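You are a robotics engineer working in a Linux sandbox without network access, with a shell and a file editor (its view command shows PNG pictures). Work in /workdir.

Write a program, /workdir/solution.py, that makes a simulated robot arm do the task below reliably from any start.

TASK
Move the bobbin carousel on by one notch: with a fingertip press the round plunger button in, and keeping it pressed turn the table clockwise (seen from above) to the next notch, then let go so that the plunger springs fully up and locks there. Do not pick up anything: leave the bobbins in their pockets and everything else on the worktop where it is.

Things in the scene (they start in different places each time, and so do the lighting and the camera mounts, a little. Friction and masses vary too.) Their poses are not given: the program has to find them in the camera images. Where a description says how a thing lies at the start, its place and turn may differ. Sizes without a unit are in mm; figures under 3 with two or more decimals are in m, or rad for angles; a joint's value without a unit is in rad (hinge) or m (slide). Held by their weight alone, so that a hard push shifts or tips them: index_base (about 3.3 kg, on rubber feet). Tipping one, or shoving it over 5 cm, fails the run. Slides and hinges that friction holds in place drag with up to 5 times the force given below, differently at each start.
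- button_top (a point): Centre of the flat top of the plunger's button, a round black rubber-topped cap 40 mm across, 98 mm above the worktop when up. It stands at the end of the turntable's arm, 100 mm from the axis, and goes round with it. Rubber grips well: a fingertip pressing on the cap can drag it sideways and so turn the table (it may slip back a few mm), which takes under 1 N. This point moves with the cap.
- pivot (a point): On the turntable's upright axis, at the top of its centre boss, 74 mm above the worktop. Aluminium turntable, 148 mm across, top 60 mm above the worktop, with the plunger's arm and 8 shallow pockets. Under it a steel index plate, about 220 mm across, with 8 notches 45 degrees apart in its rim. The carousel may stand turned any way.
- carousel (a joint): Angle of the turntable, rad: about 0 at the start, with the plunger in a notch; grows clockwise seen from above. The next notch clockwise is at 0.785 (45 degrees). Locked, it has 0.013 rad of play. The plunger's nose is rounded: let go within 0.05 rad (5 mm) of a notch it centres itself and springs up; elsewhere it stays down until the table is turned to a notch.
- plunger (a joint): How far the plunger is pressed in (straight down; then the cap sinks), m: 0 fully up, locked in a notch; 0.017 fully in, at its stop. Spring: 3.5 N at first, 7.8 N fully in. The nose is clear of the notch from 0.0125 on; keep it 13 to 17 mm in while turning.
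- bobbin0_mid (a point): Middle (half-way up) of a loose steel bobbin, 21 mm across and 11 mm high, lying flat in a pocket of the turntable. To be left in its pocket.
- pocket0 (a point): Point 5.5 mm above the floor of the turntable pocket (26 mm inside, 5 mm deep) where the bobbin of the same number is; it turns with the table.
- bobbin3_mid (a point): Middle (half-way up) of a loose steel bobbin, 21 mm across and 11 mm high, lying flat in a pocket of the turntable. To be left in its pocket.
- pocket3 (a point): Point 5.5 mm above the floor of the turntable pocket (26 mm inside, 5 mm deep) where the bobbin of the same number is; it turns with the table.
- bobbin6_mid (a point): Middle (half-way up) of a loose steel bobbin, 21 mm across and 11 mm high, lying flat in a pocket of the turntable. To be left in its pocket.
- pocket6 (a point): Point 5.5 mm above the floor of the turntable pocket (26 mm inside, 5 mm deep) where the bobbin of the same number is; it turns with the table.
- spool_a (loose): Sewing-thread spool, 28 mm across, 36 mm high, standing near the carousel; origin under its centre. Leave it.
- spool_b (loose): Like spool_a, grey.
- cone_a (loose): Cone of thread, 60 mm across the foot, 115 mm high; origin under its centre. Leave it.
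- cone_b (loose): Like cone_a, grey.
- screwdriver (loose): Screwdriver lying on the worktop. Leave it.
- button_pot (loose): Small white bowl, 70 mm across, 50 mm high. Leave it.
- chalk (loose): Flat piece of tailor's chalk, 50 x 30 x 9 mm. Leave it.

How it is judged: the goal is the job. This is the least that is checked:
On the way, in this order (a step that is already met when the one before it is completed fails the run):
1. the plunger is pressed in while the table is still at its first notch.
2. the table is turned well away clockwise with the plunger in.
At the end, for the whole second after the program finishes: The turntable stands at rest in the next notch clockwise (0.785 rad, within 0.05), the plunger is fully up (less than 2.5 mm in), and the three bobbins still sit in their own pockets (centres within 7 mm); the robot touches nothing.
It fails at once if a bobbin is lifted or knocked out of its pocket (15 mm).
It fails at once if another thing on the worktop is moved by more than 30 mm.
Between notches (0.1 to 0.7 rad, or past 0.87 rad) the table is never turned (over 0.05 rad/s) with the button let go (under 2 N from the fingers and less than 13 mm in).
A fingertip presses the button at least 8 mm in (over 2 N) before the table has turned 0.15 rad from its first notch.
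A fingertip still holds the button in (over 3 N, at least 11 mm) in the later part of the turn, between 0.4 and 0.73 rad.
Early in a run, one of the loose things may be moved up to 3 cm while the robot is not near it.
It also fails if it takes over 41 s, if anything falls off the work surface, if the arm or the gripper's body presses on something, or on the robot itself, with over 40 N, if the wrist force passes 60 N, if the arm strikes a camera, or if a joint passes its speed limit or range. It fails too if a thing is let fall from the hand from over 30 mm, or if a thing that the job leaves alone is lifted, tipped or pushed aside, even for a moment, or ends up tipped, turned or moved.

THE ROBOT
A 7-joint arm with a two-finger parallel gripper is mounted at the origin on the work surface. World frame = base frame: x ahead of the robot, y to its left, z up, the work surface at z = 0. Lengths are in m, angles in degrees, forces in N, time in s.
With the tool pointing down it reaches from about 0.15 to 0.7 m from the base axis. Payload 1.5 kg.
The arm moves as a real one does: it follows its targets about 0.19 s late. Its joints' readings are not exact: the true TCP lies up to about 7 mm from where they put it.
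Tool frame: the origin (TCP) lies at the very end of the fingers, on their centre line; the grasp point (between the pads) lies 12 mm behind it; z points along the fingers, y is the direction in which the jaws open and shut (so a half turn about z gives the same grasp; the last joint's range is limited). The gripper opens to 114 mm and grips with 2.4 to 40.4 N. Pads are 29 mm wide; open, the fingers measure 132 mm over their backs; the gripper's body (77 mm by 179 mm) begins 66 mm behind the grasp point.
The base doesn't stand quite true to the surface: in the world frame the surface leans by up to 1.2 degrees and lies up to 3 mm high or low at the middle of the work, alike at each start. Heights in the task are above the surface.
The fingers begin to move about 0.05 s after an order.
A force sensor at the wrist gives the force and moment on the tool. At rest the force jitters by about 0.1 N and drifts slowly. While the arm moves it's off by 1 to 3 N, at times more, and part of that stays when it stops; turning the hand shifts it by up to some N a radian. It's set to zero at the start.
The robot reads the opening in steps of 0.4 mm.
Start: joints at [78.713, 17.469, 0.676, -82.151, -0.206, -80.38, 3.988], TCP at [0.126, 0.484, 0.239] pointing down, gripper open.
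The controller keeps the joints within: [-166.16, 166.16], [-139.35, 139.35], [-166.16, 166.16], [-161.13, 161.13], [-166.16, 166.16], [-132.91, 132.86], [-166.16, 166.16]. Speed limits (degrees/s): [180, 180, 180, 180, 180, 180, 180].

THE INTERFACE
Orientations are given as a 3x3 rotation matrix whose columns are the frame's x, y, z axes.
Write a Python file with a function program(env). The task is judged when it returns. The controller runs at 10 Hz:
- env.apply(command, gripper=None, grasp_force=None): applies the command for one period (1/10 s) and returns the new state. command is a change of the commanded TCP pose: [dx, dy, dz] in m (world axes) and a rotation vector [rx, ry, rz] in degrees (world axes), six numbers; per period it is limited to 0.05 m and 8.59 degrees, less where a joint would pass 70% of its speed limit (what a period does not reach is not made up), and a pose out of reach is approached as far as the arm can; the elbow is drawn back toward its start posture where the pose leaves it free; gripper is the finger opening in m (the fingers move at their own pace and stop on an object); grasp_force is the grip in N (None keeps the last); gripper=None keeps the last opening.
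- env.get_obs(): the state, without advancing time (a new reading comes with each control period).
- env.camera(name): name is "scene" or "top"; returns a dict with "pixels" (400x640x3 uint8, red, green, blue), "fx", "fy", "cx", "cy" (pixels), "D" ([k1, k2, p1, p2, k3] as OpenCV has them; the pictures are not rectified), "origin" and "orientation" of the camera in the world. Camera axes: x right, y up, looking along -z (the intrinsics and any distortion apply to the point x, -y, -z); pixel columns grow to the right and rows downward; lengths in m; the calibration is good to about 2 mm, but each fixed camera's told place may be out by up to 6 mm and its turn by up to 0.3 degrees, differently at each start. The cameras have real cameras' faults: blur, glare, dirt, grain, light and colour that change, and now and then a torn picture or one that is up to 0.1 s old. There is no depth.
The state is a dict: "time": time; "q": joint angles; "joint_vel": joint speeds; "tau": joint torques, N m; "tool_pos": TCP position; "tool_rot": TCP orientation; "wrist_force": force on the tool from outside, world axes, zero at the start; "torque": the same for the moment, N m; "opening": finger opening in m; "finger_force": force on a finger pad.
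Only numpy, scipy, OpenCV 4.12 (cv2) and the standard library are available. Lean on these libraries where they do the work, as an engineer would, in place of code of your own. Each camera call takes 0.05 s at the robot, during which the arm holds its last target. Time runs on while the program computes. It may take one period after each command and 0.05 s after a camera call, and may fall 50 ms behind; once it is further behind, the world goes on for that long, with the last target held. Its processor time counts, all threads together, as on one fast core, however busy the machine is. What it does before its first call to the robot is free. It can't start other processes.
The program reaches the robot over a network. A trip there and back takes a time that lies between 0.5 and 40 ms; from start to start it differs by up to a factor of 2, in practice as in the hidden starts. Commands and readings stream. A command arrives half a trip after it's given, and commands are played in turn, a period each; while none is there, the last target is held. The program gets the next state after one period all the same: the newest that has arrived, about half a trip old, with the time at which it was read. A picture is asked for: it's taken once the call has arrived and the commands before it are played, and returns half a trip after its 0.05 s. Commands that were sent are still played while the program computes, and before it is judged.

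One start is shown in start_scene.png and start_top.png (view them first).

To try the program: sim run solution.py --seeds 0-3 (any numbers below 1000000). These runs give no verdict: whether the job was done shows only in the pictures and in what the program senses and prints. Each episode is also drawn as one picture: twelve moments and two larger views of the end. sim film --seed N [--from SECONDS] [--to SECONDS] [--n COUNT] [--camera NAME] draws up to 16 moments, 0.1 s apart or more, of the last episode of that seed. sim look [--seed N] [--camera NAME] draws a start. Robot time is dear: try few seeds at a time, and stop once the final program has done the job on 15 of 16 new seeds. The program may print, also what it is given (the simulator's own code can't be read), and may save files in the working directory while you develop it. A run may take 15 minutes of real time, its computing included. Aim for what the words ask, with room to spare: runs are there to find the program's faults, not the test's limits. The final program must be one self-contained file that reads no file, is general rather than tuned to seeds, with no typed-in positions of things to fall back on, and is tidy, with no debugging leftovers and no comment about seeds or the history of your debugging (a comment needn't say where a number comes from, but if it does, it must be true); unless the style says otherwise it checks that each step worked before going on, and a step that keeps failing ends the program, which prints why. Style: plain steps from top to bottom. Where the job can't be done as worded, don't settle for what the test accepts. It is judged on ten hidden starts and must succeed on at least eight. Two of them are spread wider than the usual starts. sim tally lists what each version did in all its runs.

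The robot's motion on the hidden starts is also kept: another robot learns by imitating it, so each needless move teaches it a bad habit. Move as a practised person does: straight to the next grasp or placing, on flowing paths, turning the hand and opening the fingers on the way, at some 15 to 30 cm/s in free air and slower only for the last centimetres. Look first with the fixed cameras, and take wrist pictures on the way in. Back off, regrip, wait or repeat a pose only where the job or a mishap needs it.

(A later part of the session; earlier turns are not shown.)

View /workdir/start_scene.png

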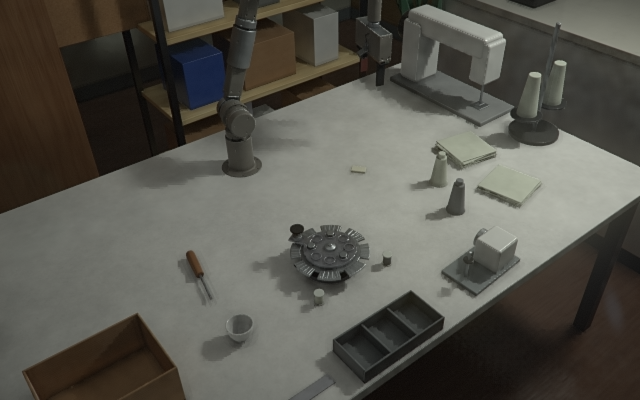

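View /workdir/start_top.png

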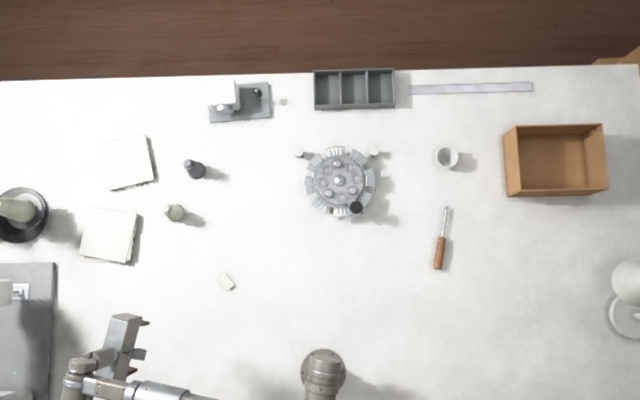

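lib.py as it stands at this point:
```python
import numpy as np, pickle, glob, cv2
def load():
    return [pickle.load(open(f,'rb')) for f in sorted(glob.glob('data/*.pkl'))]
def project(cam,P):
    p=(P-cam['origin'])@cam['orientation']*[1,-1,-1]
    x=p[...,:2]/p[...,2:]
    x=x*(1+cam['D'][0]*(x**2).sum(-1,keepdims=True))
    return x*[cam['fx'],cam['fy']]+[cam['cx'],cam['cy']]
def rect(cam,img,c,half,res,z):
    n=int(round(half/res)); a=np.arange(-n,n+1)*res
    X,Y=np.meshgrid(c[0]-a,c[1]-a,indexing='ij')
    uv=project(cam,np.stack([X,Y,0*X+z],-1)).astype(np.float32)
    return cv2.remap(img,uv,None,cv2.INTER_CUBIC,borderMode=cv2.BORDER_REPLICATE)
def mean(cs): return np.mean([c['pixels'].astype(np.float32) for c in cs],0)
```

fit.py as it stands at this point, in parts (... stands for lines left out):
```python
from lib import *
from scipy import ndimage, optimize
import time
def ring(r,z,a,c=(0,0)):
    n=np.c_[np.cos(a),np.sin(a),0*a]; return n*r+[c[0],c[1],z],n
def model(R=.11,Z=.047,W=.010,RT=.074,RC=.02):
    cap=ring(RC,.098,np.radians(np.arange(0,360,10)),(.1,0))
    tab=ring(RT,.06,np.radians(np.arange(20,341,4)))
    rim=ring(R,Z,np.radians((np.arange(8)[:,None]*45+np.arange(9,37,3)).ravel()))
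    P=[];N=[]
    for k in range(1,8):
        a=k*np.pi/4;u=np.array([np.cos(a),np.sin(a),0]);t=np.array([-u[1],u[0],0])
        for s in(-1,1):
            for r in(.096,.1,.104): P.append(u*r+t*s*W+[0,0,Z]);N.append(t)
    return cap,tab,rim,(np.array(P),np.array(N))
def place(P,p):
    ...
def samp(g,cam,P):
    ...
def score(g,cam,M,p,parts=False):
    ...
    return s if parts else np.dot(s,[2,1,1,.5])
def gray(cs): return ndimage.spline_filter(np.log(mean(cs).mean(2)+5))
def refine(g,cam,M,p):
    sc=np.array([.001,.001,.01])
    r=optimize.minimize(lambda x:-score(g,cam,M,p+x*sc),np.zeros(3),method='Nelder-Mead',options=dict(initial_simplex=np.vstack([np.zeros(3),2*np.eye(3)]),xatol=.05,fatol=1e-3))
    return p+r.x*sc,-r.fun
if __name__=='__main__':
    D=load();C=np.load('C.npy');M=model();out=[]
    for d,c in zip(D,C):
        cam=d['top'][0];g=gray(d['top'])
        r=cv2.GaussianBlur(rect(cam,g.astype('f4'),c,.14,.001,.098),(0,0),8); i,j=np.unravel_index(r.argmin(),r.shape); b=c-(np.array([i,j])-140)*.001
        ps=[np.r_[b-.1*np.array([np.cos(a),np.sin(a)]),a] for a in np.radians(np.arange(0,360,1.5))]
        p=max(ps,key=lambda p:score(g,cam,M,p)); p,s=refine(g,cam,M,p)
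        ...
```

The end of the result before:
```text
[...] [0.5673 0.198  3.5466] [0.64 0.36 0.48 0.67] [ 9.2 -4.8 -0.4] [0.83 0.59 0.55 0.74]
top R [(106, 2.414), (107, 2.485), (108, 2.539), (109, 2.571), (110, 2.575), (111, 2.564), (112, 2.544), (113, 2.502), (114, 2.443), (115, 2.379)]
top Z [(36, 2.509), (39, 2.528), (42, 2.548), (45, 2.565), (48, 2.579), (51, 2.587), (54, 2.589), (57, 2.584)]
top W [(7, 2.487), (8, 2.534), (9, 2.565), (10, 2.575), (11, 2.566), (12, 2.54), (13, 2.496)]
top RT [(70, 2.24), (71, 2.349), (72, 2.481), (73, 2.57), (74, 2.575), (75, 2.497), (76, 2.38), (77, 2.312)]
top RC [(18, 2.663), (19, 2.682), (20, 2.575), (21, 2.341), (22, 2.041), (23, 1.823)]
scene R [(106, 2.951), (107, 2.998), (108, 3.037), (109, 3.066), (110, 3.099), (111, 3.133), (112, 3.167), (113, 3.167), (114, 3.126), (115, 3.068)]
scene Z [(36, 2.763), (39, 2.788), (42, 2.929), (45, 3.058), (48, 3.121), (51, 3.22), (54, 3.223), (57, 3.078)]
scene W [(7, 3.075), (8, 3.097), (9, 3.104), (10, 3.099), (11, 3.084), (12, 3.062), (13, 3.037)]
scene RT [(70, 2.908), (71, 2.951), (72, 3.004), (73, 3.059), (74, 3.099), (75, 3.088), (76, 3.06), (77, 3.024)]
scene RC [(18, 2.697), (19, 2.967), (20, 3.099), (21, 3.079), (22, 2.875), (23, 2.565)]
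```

```bash
cd /workdir; mkdir -p probe; python3 - <<'E'
s=open('lib.py').read()+open('fit.py').read().split("if __name__")[0].replace("from lib import *","").replace("R=.11,Z=.047","R=.111,Z=.052")
s+='''
from scipy.spatial.transform import Rotation as Rot
import os
def find(top,scene):
    M=model();cam=top[0];g=gray(top)
    r=rect(cam,g.astype('f4'),(.55,0),.22,.003,.098); r=cv2.GaussianBlur(r,(0,0),3)-cv2.GaussianBlur(r,(0,0),8); n=r.shape[0]//2
    i,j=np.unravel_index(r.argmin(),r.shape); b=np.array([.55,0])-(np.array([i,j])-n)*.003
    p=max([np.r_[b-.1*np.array([np.cos(a),np.sin(a)]),a] for a in np.radians(np.arange(0,360,1.5))],key=lambda p:score(g,cam,M,p)); p,s=refine(g,cam,M,p)
    cam2=scene[0];g2=gray(scene)
    q=max([p+[x,y,0] for x in np.arange(-.024,.025,.003) for y in np.arange(-.024,.025,.003)],key=lambda p:score(g2,cam2,M,p)); q,s2=refine(g2,cam2,M,q)
    print(p,q,s,s2); return p,q
def program(env):
    L={'log':[],'pics':[]}
    o=env.get_obs(); top=[env.camera('top') for _ in range(2)];scene=[env.camera('scene') for _ in range(2)]
    p,q=find(top,scene); L.update(top=top,scene=scene,p=p,q=q); m=(p+q)/2
    cur=[o['tool_pos'].copy(),o['tool_rot'].copy()]
    def R(y): return np.array([[np.cos(y),np.sin(y),0],[np.sin(y),-np.cos(y),0],[0,0,-1]])
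    def go(P,y,tag):
        o=env.apply(np.r_[P-cur[0],Rot.from_matrix(R(y)@cur[1].T).as_rotvec(degrees=True)],gripper=0.)
        cur[:]=[np.array(P),R(y)]; L['log'].append((tag,np.array(P),y,o)); return o
    def pic(tag): L['pics'].append((tag,env.get_obs(),env.camera('scene'),env.camera('top')))
    cap=place(np.array([.1,0,.098]),m); P0=cur[0].copy(); y0=np.arctan2(cur[1][1,0],cur[1][0,0]); y1=np.radians(YAW)
    H=cap+[0,0,.03]
    for t in np.linspace(0,1,31)[1:]:
        s=t*t*(3-2*t); P=P0+(H-P0)*s; P[2]=P0[2]+(H[2]-P0[2])*s**4; go(P,y0+(y1-y0)*s,'fly')
    for _ in range(5): o=go(H,y1,'hover')
    pic('hover'); f0=o['wrist_force'][2]; P=H.copy()
    while P[2]>.065:
        P=P-[0,0,.001]; o=go(P,y1,'down')
        if o['wrist_force'][2]-f0>11: break
    P[2]=o['tool_pos'][2]+.002
    for _ in range(5): o=go(P,y1,'hold')
    pic('pressed')
    for k in range(2):
        for t in np.linspace(0,1,13)[1:]:
            a=(k+t*t*(3-2*t))*np.pi/8; Q=place(np.array([.1,0,P[2]]),m-[0,0,a]); go(Q,y1-a,'turn')
        for _ in range(4): o=go(Q,y1-a,'hold')
        pic('turn%d'%k)
    for k in range(30): go(Q+[0,0,.001*(k+1)],y1-a,'up')
    for _ in range(4): go(Q+[0,0,.03],y1-a,'hold')
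    pic('up')
    pickle.dump(L,open('probe/%d_%d.pkl'%(time.time()*1000,os.getpid()),'wb'))
YAW=-18
'''
open('probe.py','w').write(s)
E
sim run probe.py --seeds 0-2; ls pics probe
```

```text
seed 0: ran (17.62 s, 0.17 s of it while the program computed)
  peaks (forces smoothed over 0.04 s; joint_speed as a share of its limit): {'wrist_N': 12.57, 'joint_speed': 0.27}
  printed:
    [ 0.61411118 -0.13109634  3.50320531] [ 0.60069314 -0.12537321  3.50471265] 2.6920891184117024 3.4568762090065994
seed 1: ran (17.84 s, 0.18 s of it while the program computed)
  peaks (forces smoothed over 0.04 s; joint_speed as a share of its limit): {'wrist_N': 13.37, 'joint_speed': 0.16}
  printed:
    [0.65847961 0.11858831 2.62060661] [0.67055482 0.10141559 2.60349746] 2.2007292936665315 3.3612670953685257
seed 2: ran (17.62 s, 0.17 s of it while the program computed)
  peaks (forces smoothed over 0.04 s; joint_speed as a share of its limit): {'wrist_N': 14.79, 'joint_speed': 0.26}
  printed:
    [ 0.5309708  -0.11817365  3.32227411] [ 0.52439506 -0.11353084  3.32889248] 2.968533143639963 3.4052964939880055
seed 0 drawn, picture: /workdir/pics/film_19_0.png
seed 1 drawn, picture: /workdir/pics/film_19_1.png
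seed 2 drawn, picture: /workdir/pics/film_19_2.png
3 run
pics:
film_19_0.png
film_19_1.png
film_19_2.png

probe:
1799223896133_5905.pkl
1799223896461_5904.pkl
1799223897122_5906.pkl
```

View /workdir/pics/film_19_0.png

```bash
cd /workdir; cat > v2.py <<'E'
from lib import *
from fit import place
np.set_printoptions(suppress=True,linewidth=200)
rows=[]
for n,f in enumerate(sorted(glob.glob('probe/*.pkl'))):
    L=pickle.load(open(f,'rb'))
    for k,name in((2,'q'),(3,'p')):
        r=[]
        for pic in L['pics']:
            cam=pic[k]; u=project(cam,place(np.array([.05,-.02,.1]),L[name])).round()
            t=cv2.resize(cv2.getRectSubPix(cam['pixels'][:,:,::-1].copy(),(95,95),tuple(u)),(380,380),interpolation=cv2.INTER_CUBIC); r.append((np.clip(t/np.percentile(t,98),0,1)**.7*255).astype('u1'))
        rows.append(np.hstack(r))
    if n==0:
      for tag,P,y,o in L['log'][25:]: print(tag,round(o['time'],2),(P*1000).round(1),(o['tool_pos']*1000).round(1),o['wrist_force'].round(1),o['torque'].round(2),round(o['opening'],4))
cv2.imwrite('v.png',np.vstack(rows))
E
python3 v2.py
```

View /workdir/v.png

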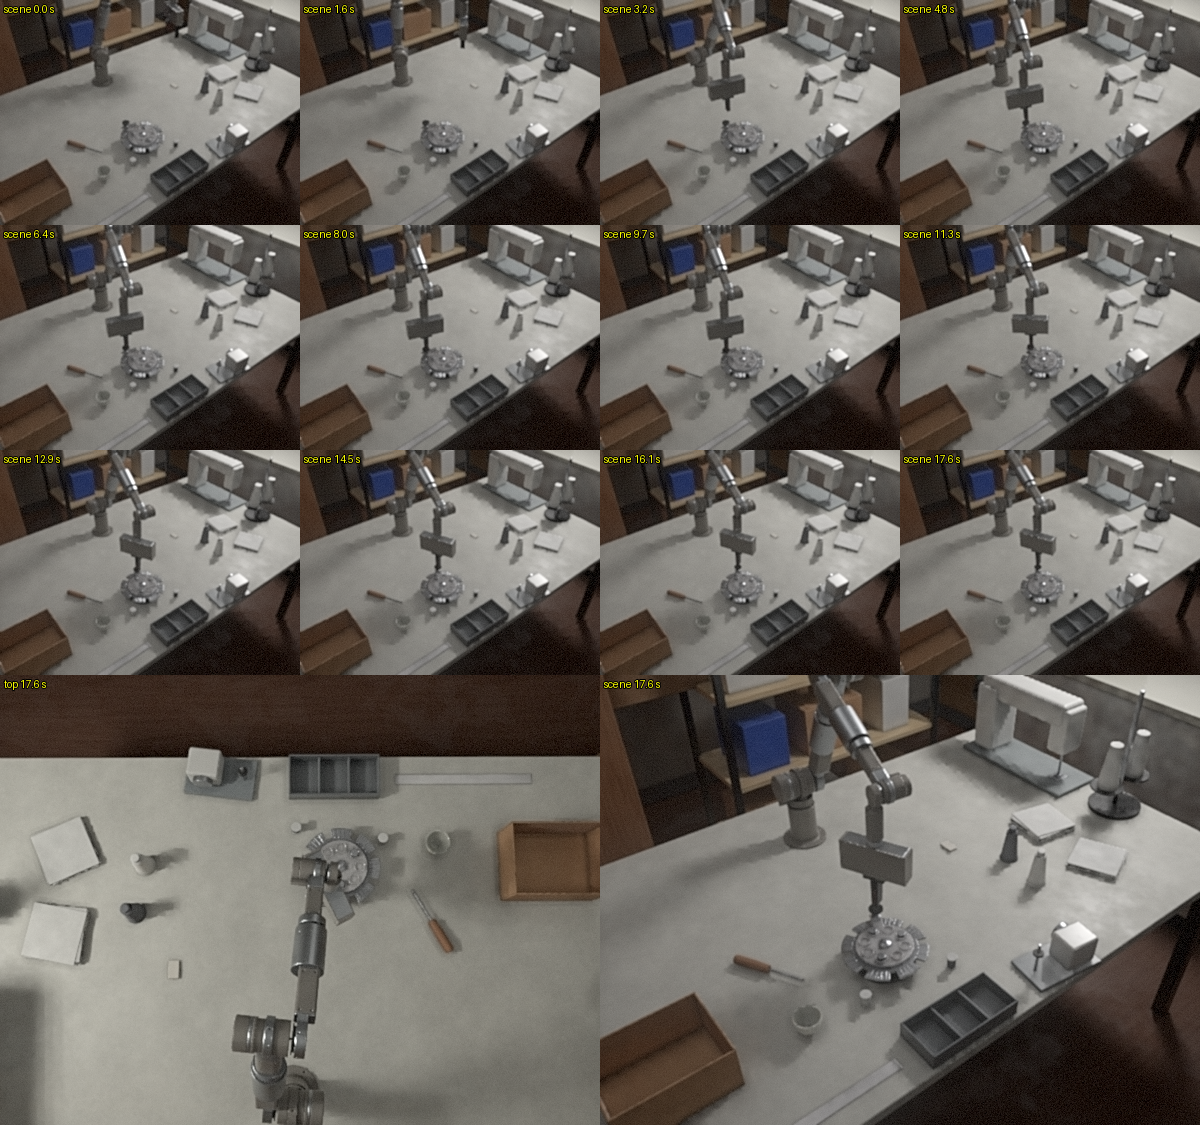

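```text
fly 3.01 [ 414.5 -104.   147.9] [398.6 -73.1 168.1] [-0.3 -0.9 -0.1] [-0.05 -0.04  0.  ] 0.0004
fly 3.11 [ 420.8 -116.8  139.8] [407.2 -91.8 158.6] [ 0.2 -0.1  0. ] [-0.03 -0.02  0.  ] 0.0004
fly 3.21 [ 425.5 -126.3  133.5] [ 414.5 -107.5  149.8] [-0.1 -1.1 -0.3] [-0.05 -0.02  0.  ] 0.0004
fly 3.31 [ 428.4 -132.1  129.4] [ 420.3 -120.   142.3] [ 0.4 -1.3  0.1] [-0.04 -0.03 -0.  ] 0.0004
fly 3.41 [ 429.4 -134.1  128. ] [ 424.4 -129.2  136.4] [ 0.  -0.2  0.1] [-0.04 -0.04  0.  ] 0.0004
hover 3.51 [ 429.4 -134.1  128. ] [ 427.6 -134.3  132.6] [ 0.3 -0.6  0.3] [-0.07 -0.03  0.01] 0.0004
hover 3.61 [ 429.4 -134.1  128. ] [ 430.  -135.6  130.4] [-0.1 -0.4  0.2] [-0.04 -0.02  0.01] 0.0004
hover 3.71 [ 429.4 -134.1  128. ] [ 431.3 -136.   129.2] [-0.2 -0.1  0.2] [-0.03 -0.01  0.01] 0.0004
hover 3.81 [ 429.4 -134.1  128. ] [ 432.3 -136.   128. ] [-0.2  0.2  0.1] [-0.03 -0.01  0.  ] 0.0004
hover 3.91 [ 429.4 -134.1  128. ] [ 433.3 -136.   127.3] [-0.1 -0.1  0.1] [-0.02 -0.02  0.  ] 0.0004
down 4.13 [ 429.4 -134.1  127. ] [ 433.8 -136.1  128.2] [-0.1 -0.1  0.3] [-0.02 -0.01 -0.01] 0.0004
down 4.23 [ 429.4 -134.1  126. ] [ 433.3 -136.   127.8] [-0.5 -0.2  0.4] [-0.01 -0.01  0.  ] 0.0004
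down 4.33 [ 429.4 -134.1  125. ] [ 433.  -135.9  127.1] [ 0.3 -0.2  0.2] [-0.01  0.    0.01] 0.0004
down 4.43 [ 429.4 -134.1  124. ] [ 432.8 -135.9  126.1] [ 0.1 -0.1  0.2] [-0.02 -0.01 -0.  ] 0.0004
down 4.53 [ 429.4 -134.1  123. ] [ 432.7 -135.9  125.2] [-0.1  0.1  0.4] [-0.03 -0.01 -0.01] 0.0004
down 4.63 [ 429.4 -134.1  122. ] [ 432.6 -135.9  124.2] [ 0.1 -0.1  0.2] [-0.01 -0.02  0.01] 0.0004
down 4.73 [ 429.4 -134.1  121. ] [ 432.6 -135.9  123.2] [ 0.3 -0.1  0.5] [-0.02 -0.02  0.  ] 0.0004
down 4.83 [ 429.4 -134.1  120. ] [ 432.6 -135.9  122.2] [ 0.4 -0.   0.2] [-0.03 -0.02  0.01] 0.0004
down 4.93 [ 429.4 -134.1  119. ] [ 432.6 -135.9  121.2] [ 0.1 -0.3  0.1] [-0.01 -0.02  0.  ] 0.0004
down 5.03 [ 429.4 -134.1  118. ] [ 432.6 -135.9  120.2] [-0.5  0.1 -0.4] [-0.02 -0.01  0.  ] 0.0004
down 5.13 [ 429.4 -134.1  117. ] [ 432.6 -135.9  119.2] [-0.1 -0.3 -0.1] [-0.02 -0.02 -0.02] 0.0004
down 5.23 [ 429.4 -134.1  116. ] [ 432.6 -135.9  118.2] [-0.1 -0.1  0. ] [-0.02 -0.01  0.  ] 0.0004
down 5.33 [ 429.4 -134.1  115. ] [ 432.6 -135.9  117.2] [-0.1 -0.2 -0.1] [-0.02 -0.03  0.01] 0.0004
down 5.43 [ 429.4 -134.1  114. ] [ 432.6 -135.9  116.2] [-0.2  0.1  0.3] [-0.01 -0.   -0.02] 0.0004
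down 5.53 [ 429.4 -134.1  113. ] [ 432.6 -135.9  115.2] [-0.4 -0.   0.2] [-0.01 -0.02 -0.  ] 0.0004
down 5.63 [ 429.4 -134.1  112. ] [ 432.6 -135.9  114.2] [-0.4 -0.2  0.2] [-0.01 -0.02 -0.02] 0.0004
down 5.73 [ 429.4 -134.1  111. ] [ 432.6 -135.9  113.2] [-0.  -0.2  0.2] [-0.01 -0.02  0.01] 0.0004
down 5.83 [ 429.4 -134.1  110. ] [ 432.6 -135.9  112.2] [-0.1 -0.2  0.4] [-0.03 -0.01  0.01] 0.0004
down 5.93 [ 429.4 -134.1  109. ] [ 432.6 -135.9  111.1] [-0.3 -0.3  0.1] [-0.02 -0.02  0.  ] 0.0004
down 6.03 [ 429.4 -134.1  108. ] [ 432.6 -135.9  110.2] [-0.3  0.2  0.3] [-0.02 -0.01  0.02] 0.0004
down 6.13 [ 429.4 -134.1  107. ] [ 432.6 -135.9  109.2] [-0.1 -0.   0. ] [-0.03 -0.02 -0.01] 0.0004
down 6.23 [ 429.4 -134.1  106. ] [ 432.6 -135.9  108.2] [ 0.  -0.2 -0. ] [-0.01 -0.    0.01] 0.0004
down 6.33 [ 429.4 -134.1  105. ] [ 432.6 -135.9  107.2] [ 0.2 -0.3 -0.1] [-0.02 -0.02  0.01] 0.0004
down 6.43 [ 429.4 -134.1  104. ] [ 432.6 -135.9  106.2] [ 0.1 -0.4  0.1] [-0.02 -0.01  0.01] 0.0004
down 6.53 [ 429.4 -134.1  103. ] [ 432.6 -135.9  105.2] [ 0.3 -0.4  0. ] [-0.01 -0.03 -0.  ] 0.0004
down 6.63 [ 429.4 -134.1  102. ] [ 432.6 -135.9  104.2] [-0.4 -0.2 -0.2] [-0.03 -0.02 -0.01] 0.0004
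down 6.73 [ 429.4 -134.1  101. ] [ 432.6 -135.9  103.2] [-0.  -0.2 -0. ] [-0.02 -0.01 -0.01] 0.0004
down 6.83 [ 429.4 -134.1  100. ] [ 432.6 -135.9  102.9] [-0.2  0.2  3.4] [ 0.   -0.01 -0.  ] 0.0004
down 6.93 [ 429.4 -134.1   99. ] [ 432.6 -136.   102.1] [-0.1 -0.   3.6] [-0.01  0.    0.01] 0.0004
down 7.03 [ 429.4 -134.1   98. ] [ 432.6 -136.   101.1] [-0.3  0.2  3.6] [-0.   -0.02  0.01] 0.0004
down 7.13 [ 429.4 -134.1   97. ] [ 432.6 -136.   100.2] [-0.3 -0.1  3.9] [-0.01 -0.   -0.  ] 0.0004
down 7.23 [ 429.4 -134.1   96. ] [ 432.6 -136.    99.3] [-0.4 -0.2  4.3] [-0.02 -0.   -0.  ] 0.0004
down 7.33 [ 429.4 -134.1   95. ] [ 432.6 -136.    98.4] [-0.4  0.1  4.1] [-0.02 -0.   -0.01] 0.0004
down 7.43 [ 429.4 -134.1   94. ] [ 432.6 -136.    97.6] [-0.4 -0.1  4.6] [-0.03  0.02 -0.01] 0.0004
down 7.53 [ 429.4 -134.1   93. ] [ 432.6 -136.    96.7] [-0.5 -0.2  5.1] [-0.01  0.07  0.  ] 0.0004
down 7.63 [ 429.4 -134.1   92. ] [ 432.6 -136.    95.4] [-0.7 -0.1  4.9] [-0.03  0.07  0.01] 0.0004
down 7.73 [ 429.4 -134.1   91. ] [ 432.6 -136.    94.1] [-0.7 -0.1  5.1] [-0.02  0.07 -0.  ] 0.0004
down 7.83 [ 429.4 -134.1   90. ] [ 432.6 -136.    93.1] [-0.7 -0.3  5.5] [-0.02  0.1  -0.01] 0.0004
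down 7.93 [ 429.4 -134.1   89. ] [ 432.6 -136.    92.1] [-1.  -0.3  5.9] [-0.01  0.1  -0.  ] 0.0004
down 8.03 [ 429.4 -134.1   88. ] [ 432.6 -136.1   91.2] [-0.8  0.1  6.4] [0.   0.11 0.  ] 0.0004
down 8.13 [ 429.4 -134.1   87. ] [ 432.6 -136.1   90.2] [-1.   0.1  6.5] [-0.    0.12 -0.01] 0.0004
down 8.23 [ 429.4 -134.1   86. ] [ 432.6 -136.1   89.3] [-1.1  0.2  6.8] [ 0.    0.13 -0.  ] 0.0004
down 8.33 [ 429.4 -134.1   85. ] [ 432.6 -136.1   88.3] [-1.2  0.   6.6] [ 0.01  0.14 -0.01] 0.0004
down 8.43 [ 429.4 -134.1   84. ] [ 432.6 -136.1   87.4] [-1.   0.1  7.1] [ 0.02  0.15 -0.  ] 0.0004
down 8.53 [ 429.4 -134.1   83. ] [ 432.6 -136.1   86.5] [-1.2  0.3  7.4] [ 0.    0.16 -0.  ] 0.0004
down 8.63 [ 429.4 -134.1   82. ] [ 432.6 -136.2   85.8] [-1.5  0.1  9.6] [0.04 0.24 0.  ] 0.0004
down 8.73 [ 429.4 -134.1   81. ] [ 432.7 -136.9   85.6] [-1.9  0.4 12.5] [0.09 0.36 0.04] 0.0004
hold 8.83 [ 429.4 -134.1   87.6] [ 432.8 -137.6   85.6] [-2.4  0.5 15. ] [0.17 0.44 0.1 ] 0.0004
hold 8.93 [ 429.4 -134.1   87.6] [ 432.8 -137.6   85.6] [-0.8 -0.1 12.6] [-0.04  0.17  0.08] 0.0004
hold 9.03 [ 429.4 -134.1   87.6] [ 432.8 -137.3   85.7] [-0.4 -0.1  9.2] [-0.04 -0.02  0.03] 0.0004
hold 9.13 [ 429.4 -134.1   87.6] [ 432.7 -137.1   85.7] [-0.2 -0.4  8.6] [-0.06 -0.02  0.04] 0.0004
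hold 9.23 [ 429.4 -134.1   87.6] [ 432.7 -136.8   85.8] [-0.3 -0.5  8.4] [-0.08  0.01  0.03] 0.0004
turn 9.46 [ 429.2 -133.4   87.6] [ 432.7 -136.8   85.8] [-0.3 -0.3  7.9] [-0.09  0.01  0.02] 0.0004
turn 9.56 [ 428.9 -131.3   87.6] [ 432.7 -136.5   85.8] [-0.3 -0.8  7. ] [-0.11  0.    0.03] 0.0004
turn 9.66 [ 428.4 -128.1   87.6] [ 432.7 -136.1   86.2] [-0.  -0.8  7.1] [-0.11  0.01  0.02] 0.0004
turn 9.76 [ 428.  -124.1   87.6] [ 432.4 -134.3   86.5] [-0.7 -0.9  6.7] [-0.13  0.01  0.02] 0.0004
turn 9.86 [ 427.7 -119.5   87.6] [ 432.1 -131.2   86.5] [-0.2 -0.7  6.5] [-0.12  0.01  0.03] 0.0004
turn 9.96 [ 427.7 -114.6   87.6] [ 431.8 -127.4   86.6] [-0.4 -1.1  6.7] [-0.13  0.01  0.02] 0.0004
turn 10.06 [ 427.9 -109.8   87.6] [ 431.6 -123.2   86.6] [-0.2 -0.8  7.3] [-0.13 -0.    0.03] 0.0004
turn 10.16 [ 428.3 -105.2   87.6] [ 431.7 -118.6   86.6] [-0.5 -0.5  6.8] [-0.13 -0.    0.02] 0.0004
turn 10.26 [ 428.8 -101.2   87.6] [ 431.9 -114.2   86.6] [-0.4 -1.2  6.9] [-0.15 -0.   -0.01] 0.0004
turn 10.36 [429.3 -98.   87.6] [ 432.3 -109.9   86.7] [-0.2 -1.1  6.8] [-0.16 -0.   -0.  ] 0.0004
turn 10.46 [429.7 -95.9  87.6] [ 432.9 -106.    86.6] [-0.4 -0.6  6.8] [-0.13  0.01 -0.01] 0.0004
turn 10.56 [429.9 -95.1  87.6] [ 433.5 -103.    86.6] [-0.2 -0.5  6.7] [-0.14  0.01  0.  ] 0.0004
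hold 10.66 [429.9 -95.1  87.6] [ 433.9 -101.    86.6] [ 0.1 -0.2  6.5] [-0.14  0.01 -0.01] 0.0004
hold 10.76 [429.9 -95.1  87.6] [ 434.1 -100.1   86.6] [-0.3 -0.2  6.6] [-0.13 -0.01  0.01] 0.0004
hold 10.86 [429.9 -95.1  87.6] [434.2 -99.7  86.6] [-0.5 -0.6  6.9] [-0.14  0.01  0.  ] 0.0004
hold 10.96 [429.9 -95.1  87.6] [434.3 -99.2  86.6] [-0.2 -1.   6.5] [-0.16  0.01 -0.01] 0.0004
turn 11.18 [430.  -94.4  87.6] [434.3 -99.2  86.7] [-0.3 -0.9  6.7] [-0.15  0.02 -0.01] 0.0004
turn 11.28 [430.5 -92.3  87.6] [434.3 -99.2  86.7] [-0.5 -0.5  7. ] [-0.14  0.02  0.01] 0.0004
turn 11.38 [431.3 -89.2  87.6] [434.4 -98.7  86.7] [-0.5 -1.   6.6] [-0.14  0.01  0.02] 0.0004
turn 11.47 [432.5 -85.3  87.6] [434.9 -96.9  86.7] [-0.6 -1.1  6.9] [-0.16 -0.01 -0.  ] 0.0004
turn 11.57 [434.  -81.   87.6] [435.9 -93.5  86.7] [-0.  -1.   6.5] [-0.17 -0.   -0.01] 0.0004
turn 11.68 [435.8 -76.4  87.6] [437.2 -89.6  86.8] [-0.2 -1.3  6.4] [-0.22 -0.13 -0.01] 0.0004
turn 11.78 [437.8 -72.   87.6] [438.7 -85.6  87.5] [ 0.4 -0.9  6.8] [-0.25 -0.13 -0.  ] 0.0004
turn 11.88 [439.9 -67.9  87.6] [440.5 -81.4  87.9] [ 0.7 -1.4  6.6] [-0.28 -0.13 -0.03] 0.0004
turn 11.97 [441.9 -64.4  87.6] [442.5 -77.4  88. ] [ 0.8 -1.2  6.7] [-0.31 -0.13 -0.03] 0.0004
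turn 12.07 [443.6 -61.7  87.6] [444.5 -73.7  88.1] [ 0.5 -1.4  6. ] [-0.35 -0.13 -0.04] 0.0004
turn 12.18 [444.8 -59.9  87.6] [446.4 -70.6  88.1] [ 0.7 -1.3  6. ] [-0.35 -0.15 -0.04] 0.0004
turn 12.28 [445.2 -59.3  87.6] [448.  -68.1  88.1] [ 0.6 -2.1  6.4] [-0.35 -0.15 -0.05] 0.0004
hold 12.38 [445.2 -59.3  87.6] [449.  -66.7  88.2] [ 0.7 -1.2  6.2] [-0.31 -0.16 -0.03] 0.0004
hold 12.47 [445.2 -59.3  87.6] [449.3 -66.2  88.2] [ 0.4 -1.5  6.2] [-0.29 -0.16  0.01] 0.0004
hold 12.57 [445.2 -59.3  87.6] [449.8 -65.5  88.2] [ 1.1 -1.7  6.3] [-0.38 -0.23 -0.05] 0.0004
hold 12.68 [445.2 -59.3  87.6] [449.9 -65.4  88.1] [ 0.6 -1.9  6.7] [-0.4  -0.18 -0.03] 0.0004
up 12.9 [445.2 -59.3  88.6] [450.1 -65.2  87.9] [ 0.3 -1.7  6.7] [-0.38 -0.14 -0.05] 0.0004
up 13.0 [445.2 -59.3  89.6] [450.1 -65.2  87.9] [ 0.9 -2.1  6.7] [-0.39 -0.2  -0.06] 0.0004
up 13.1 [445.2 -59.3  90.6] [450.1 -65.2  87.9] [ 1.1 -1.9  6.5] [-0.41 -0.29 -0.05] 0.0004
up 13.2 [445.2 -59.3  91.6] [450.  -65.2  88.1] [ 1.3 -1.9  6. ] [-0.4  -0.35 -0.05] 0.0004
up 13.3 [445.2 -59.3  92.6] [450.  -65.2  88.9] [ 1.1 -1.8  6.3] [-0.42 -0.34 -0.04] 0.0004
up 13.4 [445.2 -59.3  93.6] [450.  -65.2  89.7] [ 1.4 -2.2  6.2] [-0.42 -0.35 -0.05] 0.0004
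up 13.5 [445.2 -59.3  94.6] [450.  -65.2  90.7] [ 1.5 -2.1  5.7] [-0.43 -0.36 -0.03] 0.0004
up 13.6 [445.2 -59.3  95.6] [450.  -65.2  91.6] [ 1.2 -2.3  5.4] [-0.42 -0.37 -0.03] 0.0004
up 13.7 [445.2 -59.3  96.6] [450.  -65.2  92.5] [ 1.6 -2.2  4.9] [-0.43 -0.37 -0.03] 0.0004
up 13.8 [445.2 -59.3  97.6] [450.  -65.2  93.4] [ 1.7 -2.1  4.7] [-0.44 -0.4  -0.02] 0.0004
up 13.9 [445.2 -59.3  98.6] [449.9 -65.1  94.9] [ 2.9 -2.4  4.5] [-0.54 -0.58 -0.02] 0.0004
up 14.0 [445.2 -59.3  99.6] [449.8 -65.   96.9] [ 3.  -2.8  3.8] [-0.54 -0.7   0.02] 0.0004
up 14.1 [445.2 -59.3 100.6] [448.9 -64.2  98.3] [ 3.1 -2.7  3.8] [-0.57 -0.61  0.01] 0.0004
up 14.2 [445.2 -59.3 101.6] [448.2 -63.1  99.4] [ 2.4 -2.8  3.4] [-0.55 -0.54  0.01] 0.0004
up 14.3 [445.2 -59.3 102.6] [447.7 -62.  100.4] [ 2.2 -2.1  3. ] [-0.53 -0.45 -0.01] 0.0004
up 14.4 [445.2 -59.3 103.6] [447.2 -61.3 101.3] [ 1.6 -2.5  2.5] [-0.51 -0.35 -0.01] 0.0004
up 14.5 [445.2 -59.3 104.6] [447.  -60.8 102.2] [ 0.9 -2.4  2.2] [-0.47 -0.25 -0.  ] 0.0004
up 14.6 [445.2 -59.3 105.6] [446.2 -59.  102.7] [-0.3 -1.2  1. ] [-0.22 -0.01 -0.01] 0.0004
up 14.7 [445.2 -59.3 106.6] [446.7 -54.4 103.1] [-0.3 -0.8  0. ] [-0.1   0.01  0.01] 0.0004
up 14.8 [445.2 -59.3 107.6] [447.5 -55.3 104.5] [-0.5 -0.3 -0.1] [-0.05 -0.02  0.01] 0.0004
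up 14.9 [445.2 -59.3 108.6] [447.7 -58.5 106.1] [-0.1  0.1  0.1] [-0.03 -0.01 -0.01] 0.0004
up 15.0 [445.2 -59.3 109.6] [447.8 -60.6 107.5] [-0.2  0.3  0.1] [-0.02 -0.02 -0.  ] 0.0004
up 15.1 [445.2 -59.3 110.6] [448.  -61.  108.7] [-0.7  0.4  0.2] [-0.03 -0.02 -0.  ] 0.0004
up 15.2 [445.2 -59.3 111.6] [448.2 -61.2 109.9] [-0.2  0.3 -0.1] [-0.03 -0.03  0.  ] 0.0004
up 15.3 [445.2 -59.3 112.6] [448.3 -61.1 110.9] [-0.2  0.1 -0. ] [-0.03 -0.01 -0.01] 0.0004
up 15.4 [445.2 -59.3 113.6] [448.3 -61.1 112. ] [-0.2  0.1  0.3] [-0.01 -0.01  0.01] 0.0004
up 15.5 [445.2 -59.3 114.6] [448.4 -61.  113. ] [-0.3  0.3  0.3] [-0.02 -0.01 -0.01] 0.0004
up 15.6 [445.2 -59.3 115.6] [448.4 -61.  114. ] [-0.5 -0.1  0.1] [-0.03 -0.01  0.01] 0.0004
up 15.7 [445.2 -59.3 116.6] [448.4 -61.  115. ] [-0.  -0.   0.2] [-0.02  0.01  0.01] 0.0004
up 15.8 [445.2 -59.3 117.6] [448.4 -61.  116. ] [-0.1  0.2  0.2] [-0.03 -0.01 -0.01] 0.0004
hold 15.9 [445.2 -59.3 117.6] [448.5 -61.  117. ] [-0.   0.4 -0. ] [-0.04 -0.01  0.  ] 0.0004
hold 16.0 [445.2 -59.3 117.6] [448.5 -61.  117.6] [-0.4  0.1 -0.1] [-0.03  0.    0.  ] 0.0004
hold 16.1 [445.2 -59.3 117.6] [448.5 -61.  117.8] [-0.3  0.1  0.2] [-0.02 -0.01 -0.01] 0.0004
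hold 16.2 [445.2 -59.3 117.6] [448.5 -61.  117.9] [-0.4  0.2  0.3] [-0.03 -0.02 -0.  ] 0.0004
```

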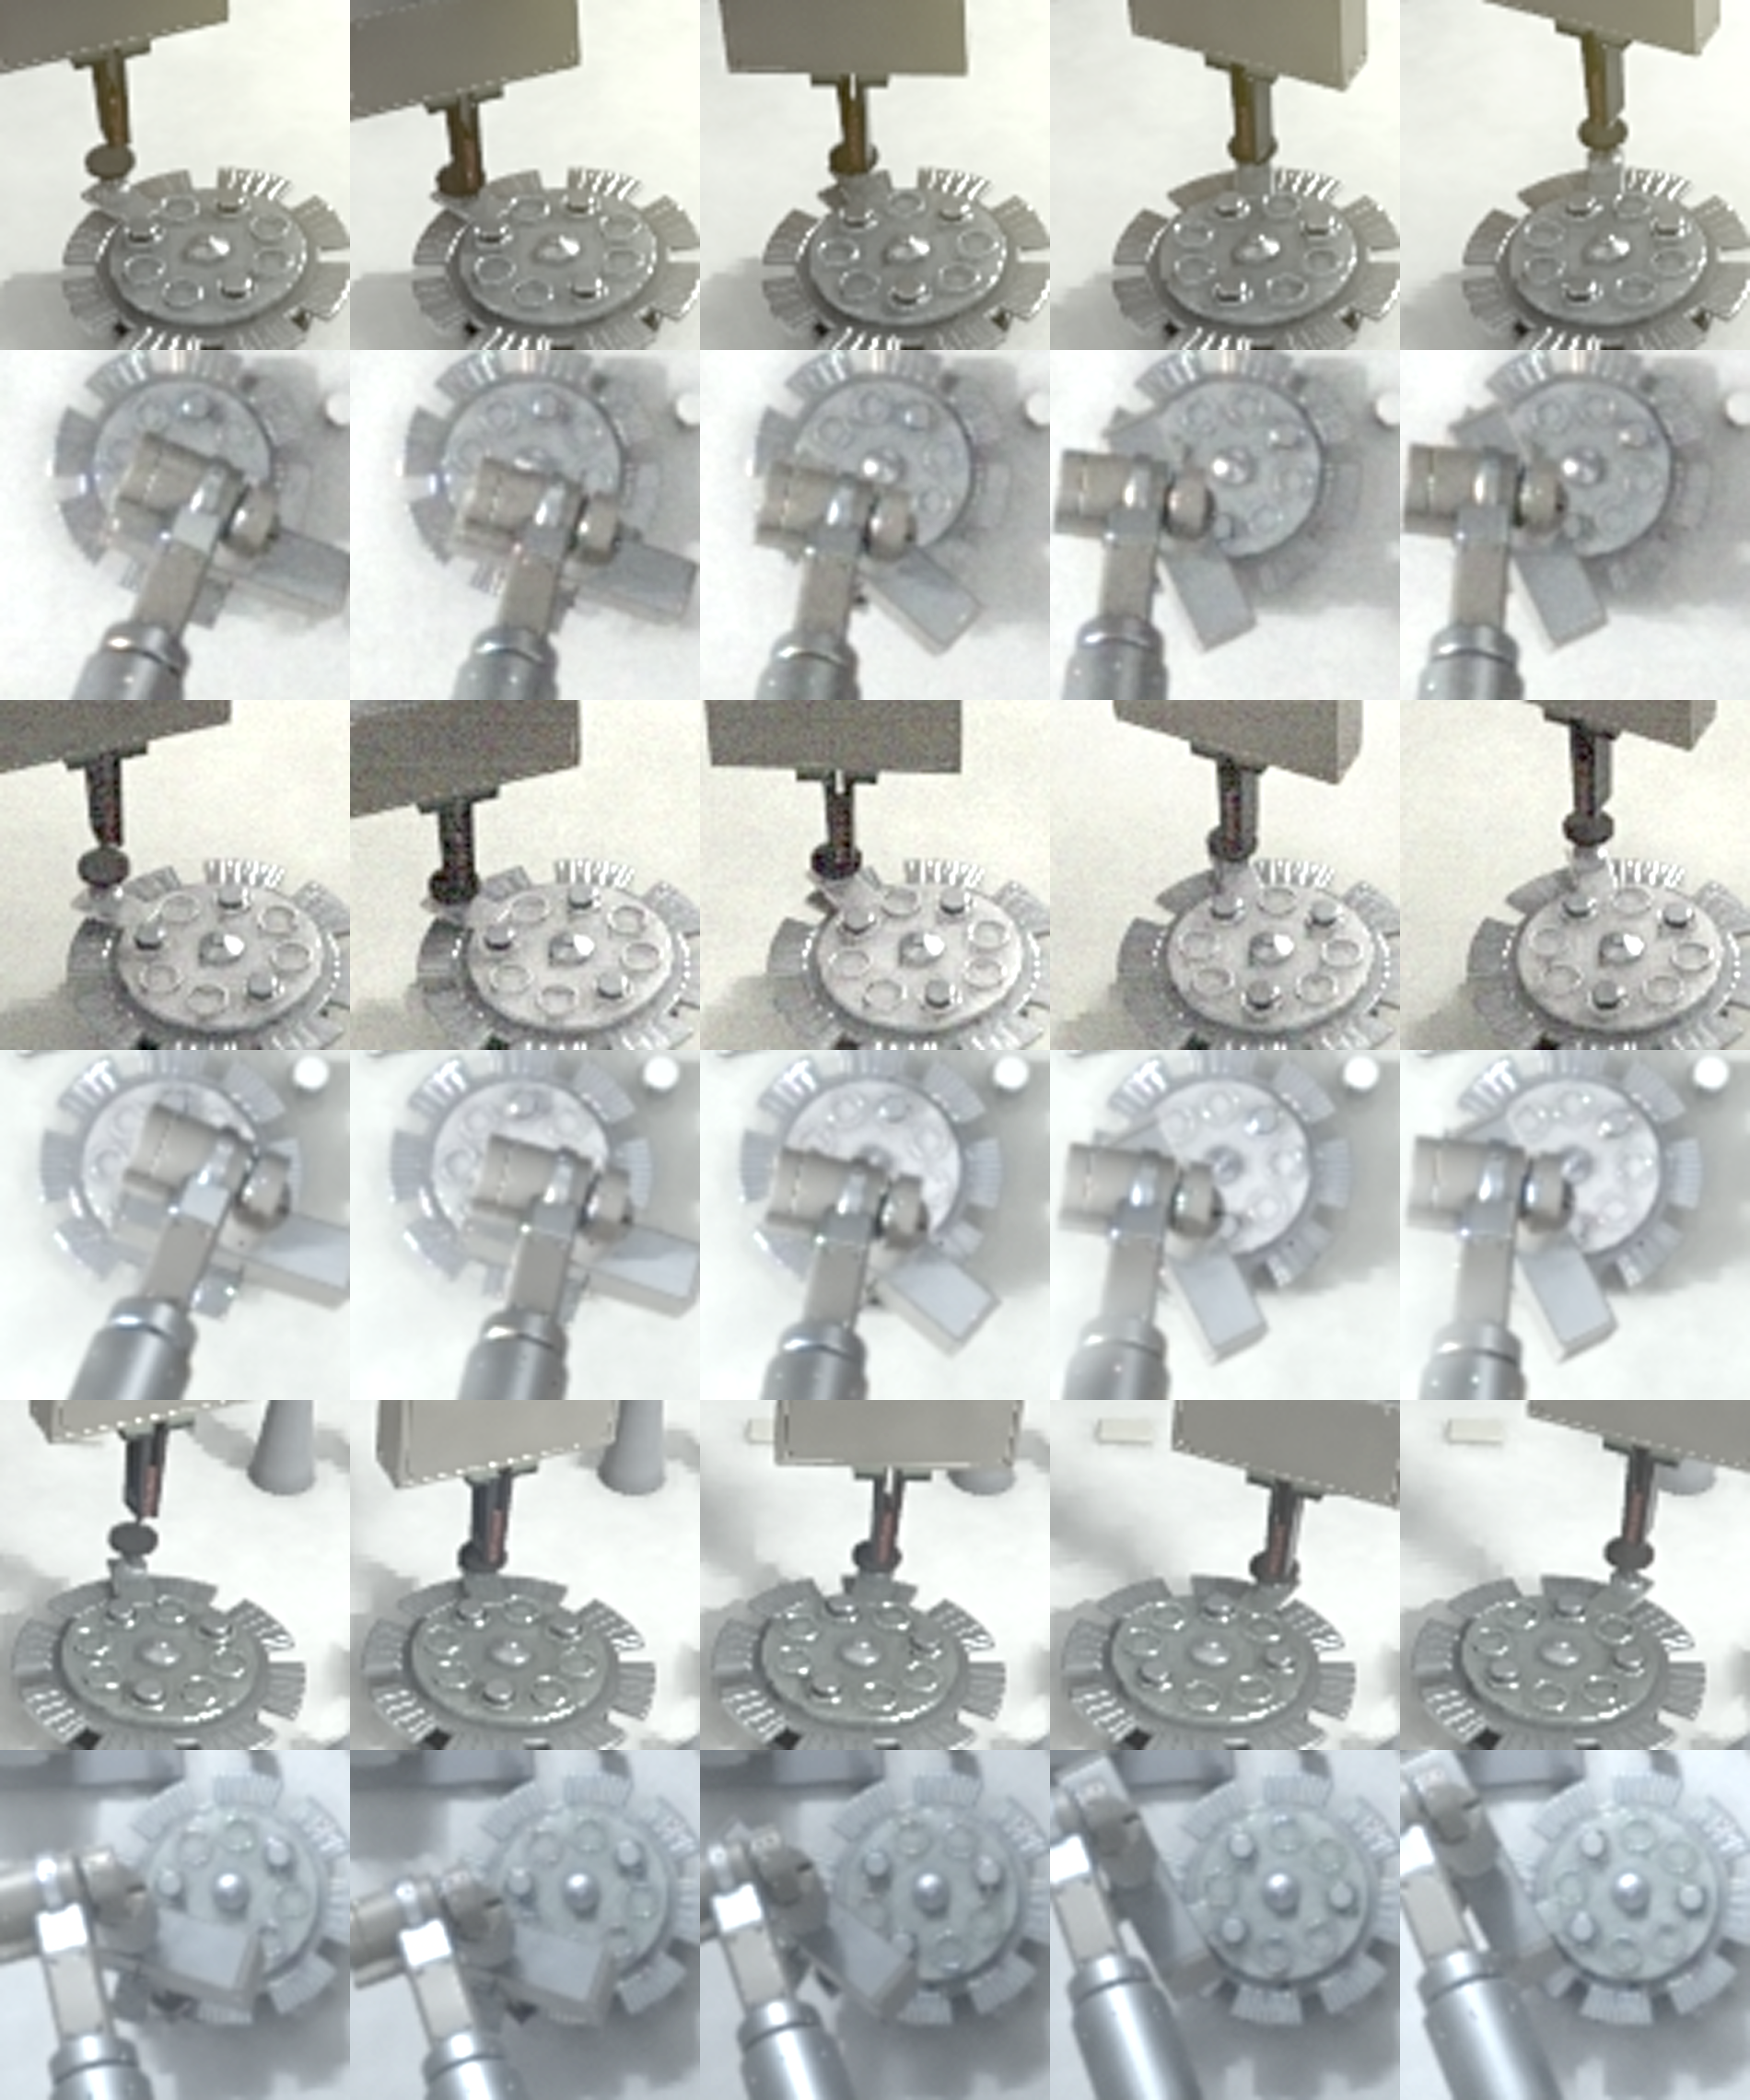

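```bash
cd /workdir; cat > v3.py <<'E'
from fit import *
np.set_printoptions(suppress=True,linewidth=200)
D=load();P=np.load('P.npy');M=model(R=.111,Z=.052)
a=np.arange(-260,261)*.0005;X,Y=np.meshgrid(a,-a);ims=[];diff=[]
for k,name in enumerate(('top','scene')):
    acc=[];ps=[]
    for d,p in zip(D,P):
        g=gray(d[name]);cam=d[name][0];q,_=refine(g,cam,M,p[k]);ps.append(q)
        v=samp(g,cam,place(np.stack([X,Y,0*X+.063],-1),q)); v=v-cv2.GaussianBlur(v,(0,0),12); acc.append(v/v.std())
    diff.append(ps)
    ims+= [np.clip(128+80*np.mean(acc,0),0,255),np.clip(100*np.std(acc,0),0,255)]
cv2.imwrite('v.png',np.vstack([np.hstack(ims[:2]),np.hstack(ims[2:])]).astype('u1'))
dd=np.array(diff[1])-diff[0]; print(np.c_[dd[:,:2]@[[.77,.64],[-.64,.77]]*1000,np.degrees(dd[:,2])].round(1).T)
for f in sorted(glob.glob('probe/*.pkl')):
    L=pickle.load(open(f,'rb'));print()
    for tag,P,y,o in L['log'][0:1]+L['log'][35::6]: print(tag,round(o['time'],2),(P*1000).round(1),((o['tool_pos']-P)*1000).round(1),o['wrist_force'].round(1))
E
python3 v3.py
```

View /workdir/v.png

```text
[[ -8.1   5.2  20.3 -14.1  -3.8   2.7  -4.5   5.2  20.7  -6.7   3.9   8.1  19.5   2.7   3.5  10. ]
 [ -0.7   2.1  -5.6  -4.2   3.4   3.1   0.7  -4.5   4.2  -4.3   7.4  -2.8  -2.9  -1.2  -5.4   1.5]
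 [  0.4   0.4  -1.    0.1   0.3  -0.4   0.5   1.1  -0.3  -0.1   0.5  -0.3   0.2  -0.7   0.2  -0.5]]

fly 0.51 [123.8 483.6 238.2] [-1.3  2.1  0. ] [ 0.1 -0.2  0.2]
down 4.13 [ 429.4 -134.1  127. ] [ 4.4 -1.9  1.2] [-0.1 -0.1  0.3]
down 4.73 [ 429.4 -134.1  121. ] [ 3.3 -1.8  2.2] [ 0.3 -0.1  0.5]
down 5.33 [ 429.4 -134.1  115. ] [ 3.2 -1.8  2.2] [-0.1 -0.2 -0.1]
down 5.93 [ 429.4 -134.1  109. ] [ 3.2 -1.8  2.1] [-0.3 -0.3  0.1]
down 6.53 [ 429.4 -134.1  103. ] [ 3.2 -1.8  2.2] [ 0.3 -0.4  0. ]
down 7.13 [ 429.4 -134.1   97. ] [ 3.2 -1.8  3.2] [-0.3 -0.1  3.9]
down 7.73 [ 429.4 -134.1   91. ] [ 3.2 -1.9  3.1] [-0.7 -0.1  5.1]
down 8.33 [ 429.4 -134.1   85. ] [ 3.2 -1.9  3.3] [-1.2  0.   6.6]
hold 8.93 [ 429.4 -134.1   87.6] [ 3.4 -3.4 -2. ] [-0.8 -0.1 12.6]
turn 9.66 [ 428.4 -128.1   87.6] [ 4.2 -8.  -1.4] [-0.  -0.8  7.1]
turn 10.26 [ 428.8 -101.2   87.6] [  3.1 -13.   -1. ] [-0.4 -1.2  6.9]
hold 10.86 [429.9 -95.1  87.6] [ 4.3 -4.5 -1. ] [-0.5 -0.6  6.9]
turn 11.57 [434.  -81.   87.6] [  1.9 -12.5  -0.9] [-0.  -1.   6.5]
turn 12.18 [444.8 -59.9  87.6] [  1.6 -10.7   0.5] [ 0.7 -1.3  6. ]
up 12.9 [445.2 -59.3  88.6] [ 4.8 -5.9 -0.7] [ 0.3 -1.7  6.7]
up 13.5 [445.2 -59.3  94.6] [ 4.8 -5.9 -4. ] [ 1.5 -2.1  5.7]
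up 14.1 [445.2 -59.3 100.6] [ 3.6 -4.9 -2.3] [ 3.1 -2.7  3.8]
up 14.7 [445.2 -59.3 106.6] [ 1.5  4.8 -3.6] [-0.3 -0.8  0. ]
up 15.3 [445.2 -59.3 112.6] [ 3.  -1.9 -1.7] [-0.2  0.1 -0. ]
hold 15.9 [445.2 -59.3 117.6] [ 3.2 -1.7 -0.6] [-0.   0.4 -0. ]

fly 0.51 [124.1 483.5 238.2] [-1.5  2.2  0. ] [-0.1 -0.1 -0.2]
down 4.13 [ 513.9 -163.7  127. ] [ 4.3 -1.8  0.8] [ 0.5 -0.9  0.3]
down 4.73 [ 513.9 -163.7  121. ] [ 3.2 -1.8  2.2] [ 0.5 -0.7  0. ]
down 5.33 [ 513.9 -163.7  115. ] [ 3.2 -1.8  2.1] [ 0.3 -0.6  0. ]
down 5.93 [ 513.9 -163.7  109. ] [ 3.2 -1.8  2.2] [ 0.6 -0.3 -0.1]
down 6.53 [ 513.9 -163.7  103. ] [ 3.2 -1.8  2.2] [ 0.3 -0.7  0.2]
down 7.13 [ 513.9 -163.7   97. ] [ 3.2 -1.8  3.4] [-0.1 -0.2  3.9]
down 7.73 [ 513.9 -163.7   91. ] [ 3.2 -1.9  3.8] [-0.2  0.   5.2]
down 8.33 [ 513.9 -163.7   85. ] [ 3.2 -2.   4.2] [-0.6 -0.7  6.8]
hold 8.93 [ 513.9 -163.7   88. ] [ 3.3 -2.5 -2.1] [-0.9 -0.  11.9]
turn 9.66 [ 511.9 -157.9   88. ] [ 5.4 -8.1 -1.3] [ 0.2 -1.5  7. ]
turn 10.26 [ 507.5 -131.3   88. ] [  6.  -14.8  -0.8] [-0.2 -1.8  6.3]
hold 10.86 [ 507.4 -125.2   88. ] [ 5.5 -7.  -0.5] [ 0.9 -2.   6.7]
turn 11.57 [ 509.  -110.5   88. ] [  4.5 -14.6  -0.6] [ 0.5 -2.3  6.9]
turn 12.18 [515.9 -87.9  88. ] [  3.5 -12.1   1.4] [ 1.8 -2.9  5.7]
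up 12.9 [516.2 -87.2  89. ] [ 5.6 -6.9  0. ] [ 1.2 -2.5  6.7]
up 13.5 [516.2 -87.2  95. ] [ 5.6 -6.8 -3.8] [ 2.3 -3.   5.4]
up 14.1 [516.2 -87.2 101. ] [ 2.5  0.3 -2.9] [-0.1 -0.6  0.5]
up 14.7 [516.2 -87.2 107. ] [ 3.1 -2.  -1.8] [ 0.3 -1.  -0. ]
up 15.3 [516.2 -87.2 113. ] [ 3.2 -1.7 -1.6] [ 0.2 -1.  -0.2]
hold 15.9 [516.2 -87.2 118. ] [ 3.2 -1.8 -0.6] [ 0.2 -0.8 -0.2]

fly 0.52 [124.3 484.6 238.2] [-1.8  1.1  0. ] [-0.3  0.3 -0. ]
down 4.14 [578.2 160.5 127. ] [ 4.  -1.3  0. ] [-0.4  0.5  0. ]
down 4.74 [578.2 160.5 121. ] [ 3.3 -1.8  2.2] [-0.1  0.1 -0. ]
down 5.34 [578.2 160.5 115. ] [ 3.2 -1.8  2.2] [-0.4  0.2  0.1]
down 5.94 [578.2 160.5 109. ] [ 3.2 -1.8  2.2] [-0.6  0.3  0.2]
down 6.54 [578.2 160.5 103. ] [ 3.3 -1.7  2.5] [-0.5  0.3  0. ]
down 7.14 [578.2 160.5  97. ] [ 3.3 -1.7  4.3] [-0.3  0.2  3.4]
down 7.74 [578.2 160.5  91. ] [ 3.4 -1.7  3.1] [-0.4  0.2  5.5]
down 8.34 [578.2 160.5  85. ] [ 3.4 -1.7  3.3] [-0.4  0.   6.5]
down 8.94 [578.2 160.5  79. ] [ 3.4 -1.6  5.2] [-2.6 -0.2 12.5]
turn 9.67 [578.6 161.2  86.2] [ 3.3 -1.8 -1.9] [-0.5  0.4 10.4]
turn 10.27 [593.  179.9  86.2] [ -4.5 -11.3  -0.6] [-1.  -0.7  7.2]
hold 10.87 [604.1 189.7  86.2] [ 0.4 -5.2 -0.6] [-1.7  0.2  6.7]
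turn 11.59 [609.1 193.3  86.2] [-2.2 -6.9 -0.4] [-1.7 -0.4  6.6]
turn 12.19 [633.3 205.   86.2] [-6.2 -7.  -0.4] [-2.   0.5  7.4]
hold 12.79 [639.2 206.7  86.2] [ 1.2 -4.1 -0.4] [-1.6  0.1  6.8]
up 13.52 [639.2 206.7  91.2] [ 1.7 -4.  -5.7] [-0.6  0.4  7. ]
up 14.12 [639.2 206.7  97.2] [ 1.7 -4.1 -8. ] [-0.2 -0.   5.6]
up 14.72 [639.2 206.7 103.2] [ 3.  -3.5 -7.2] [ 0.5 -0.4  2.2]
up 15.32 [639.2 206.7 109.2] [ 2.2  0.6 -2.1] [-0.2  0.7 -0.4]
up 15.92 [639.2 206.7 115.2] [ 3.5 -2.5 -1.6] [-0.4  0.7 -0.1]
```

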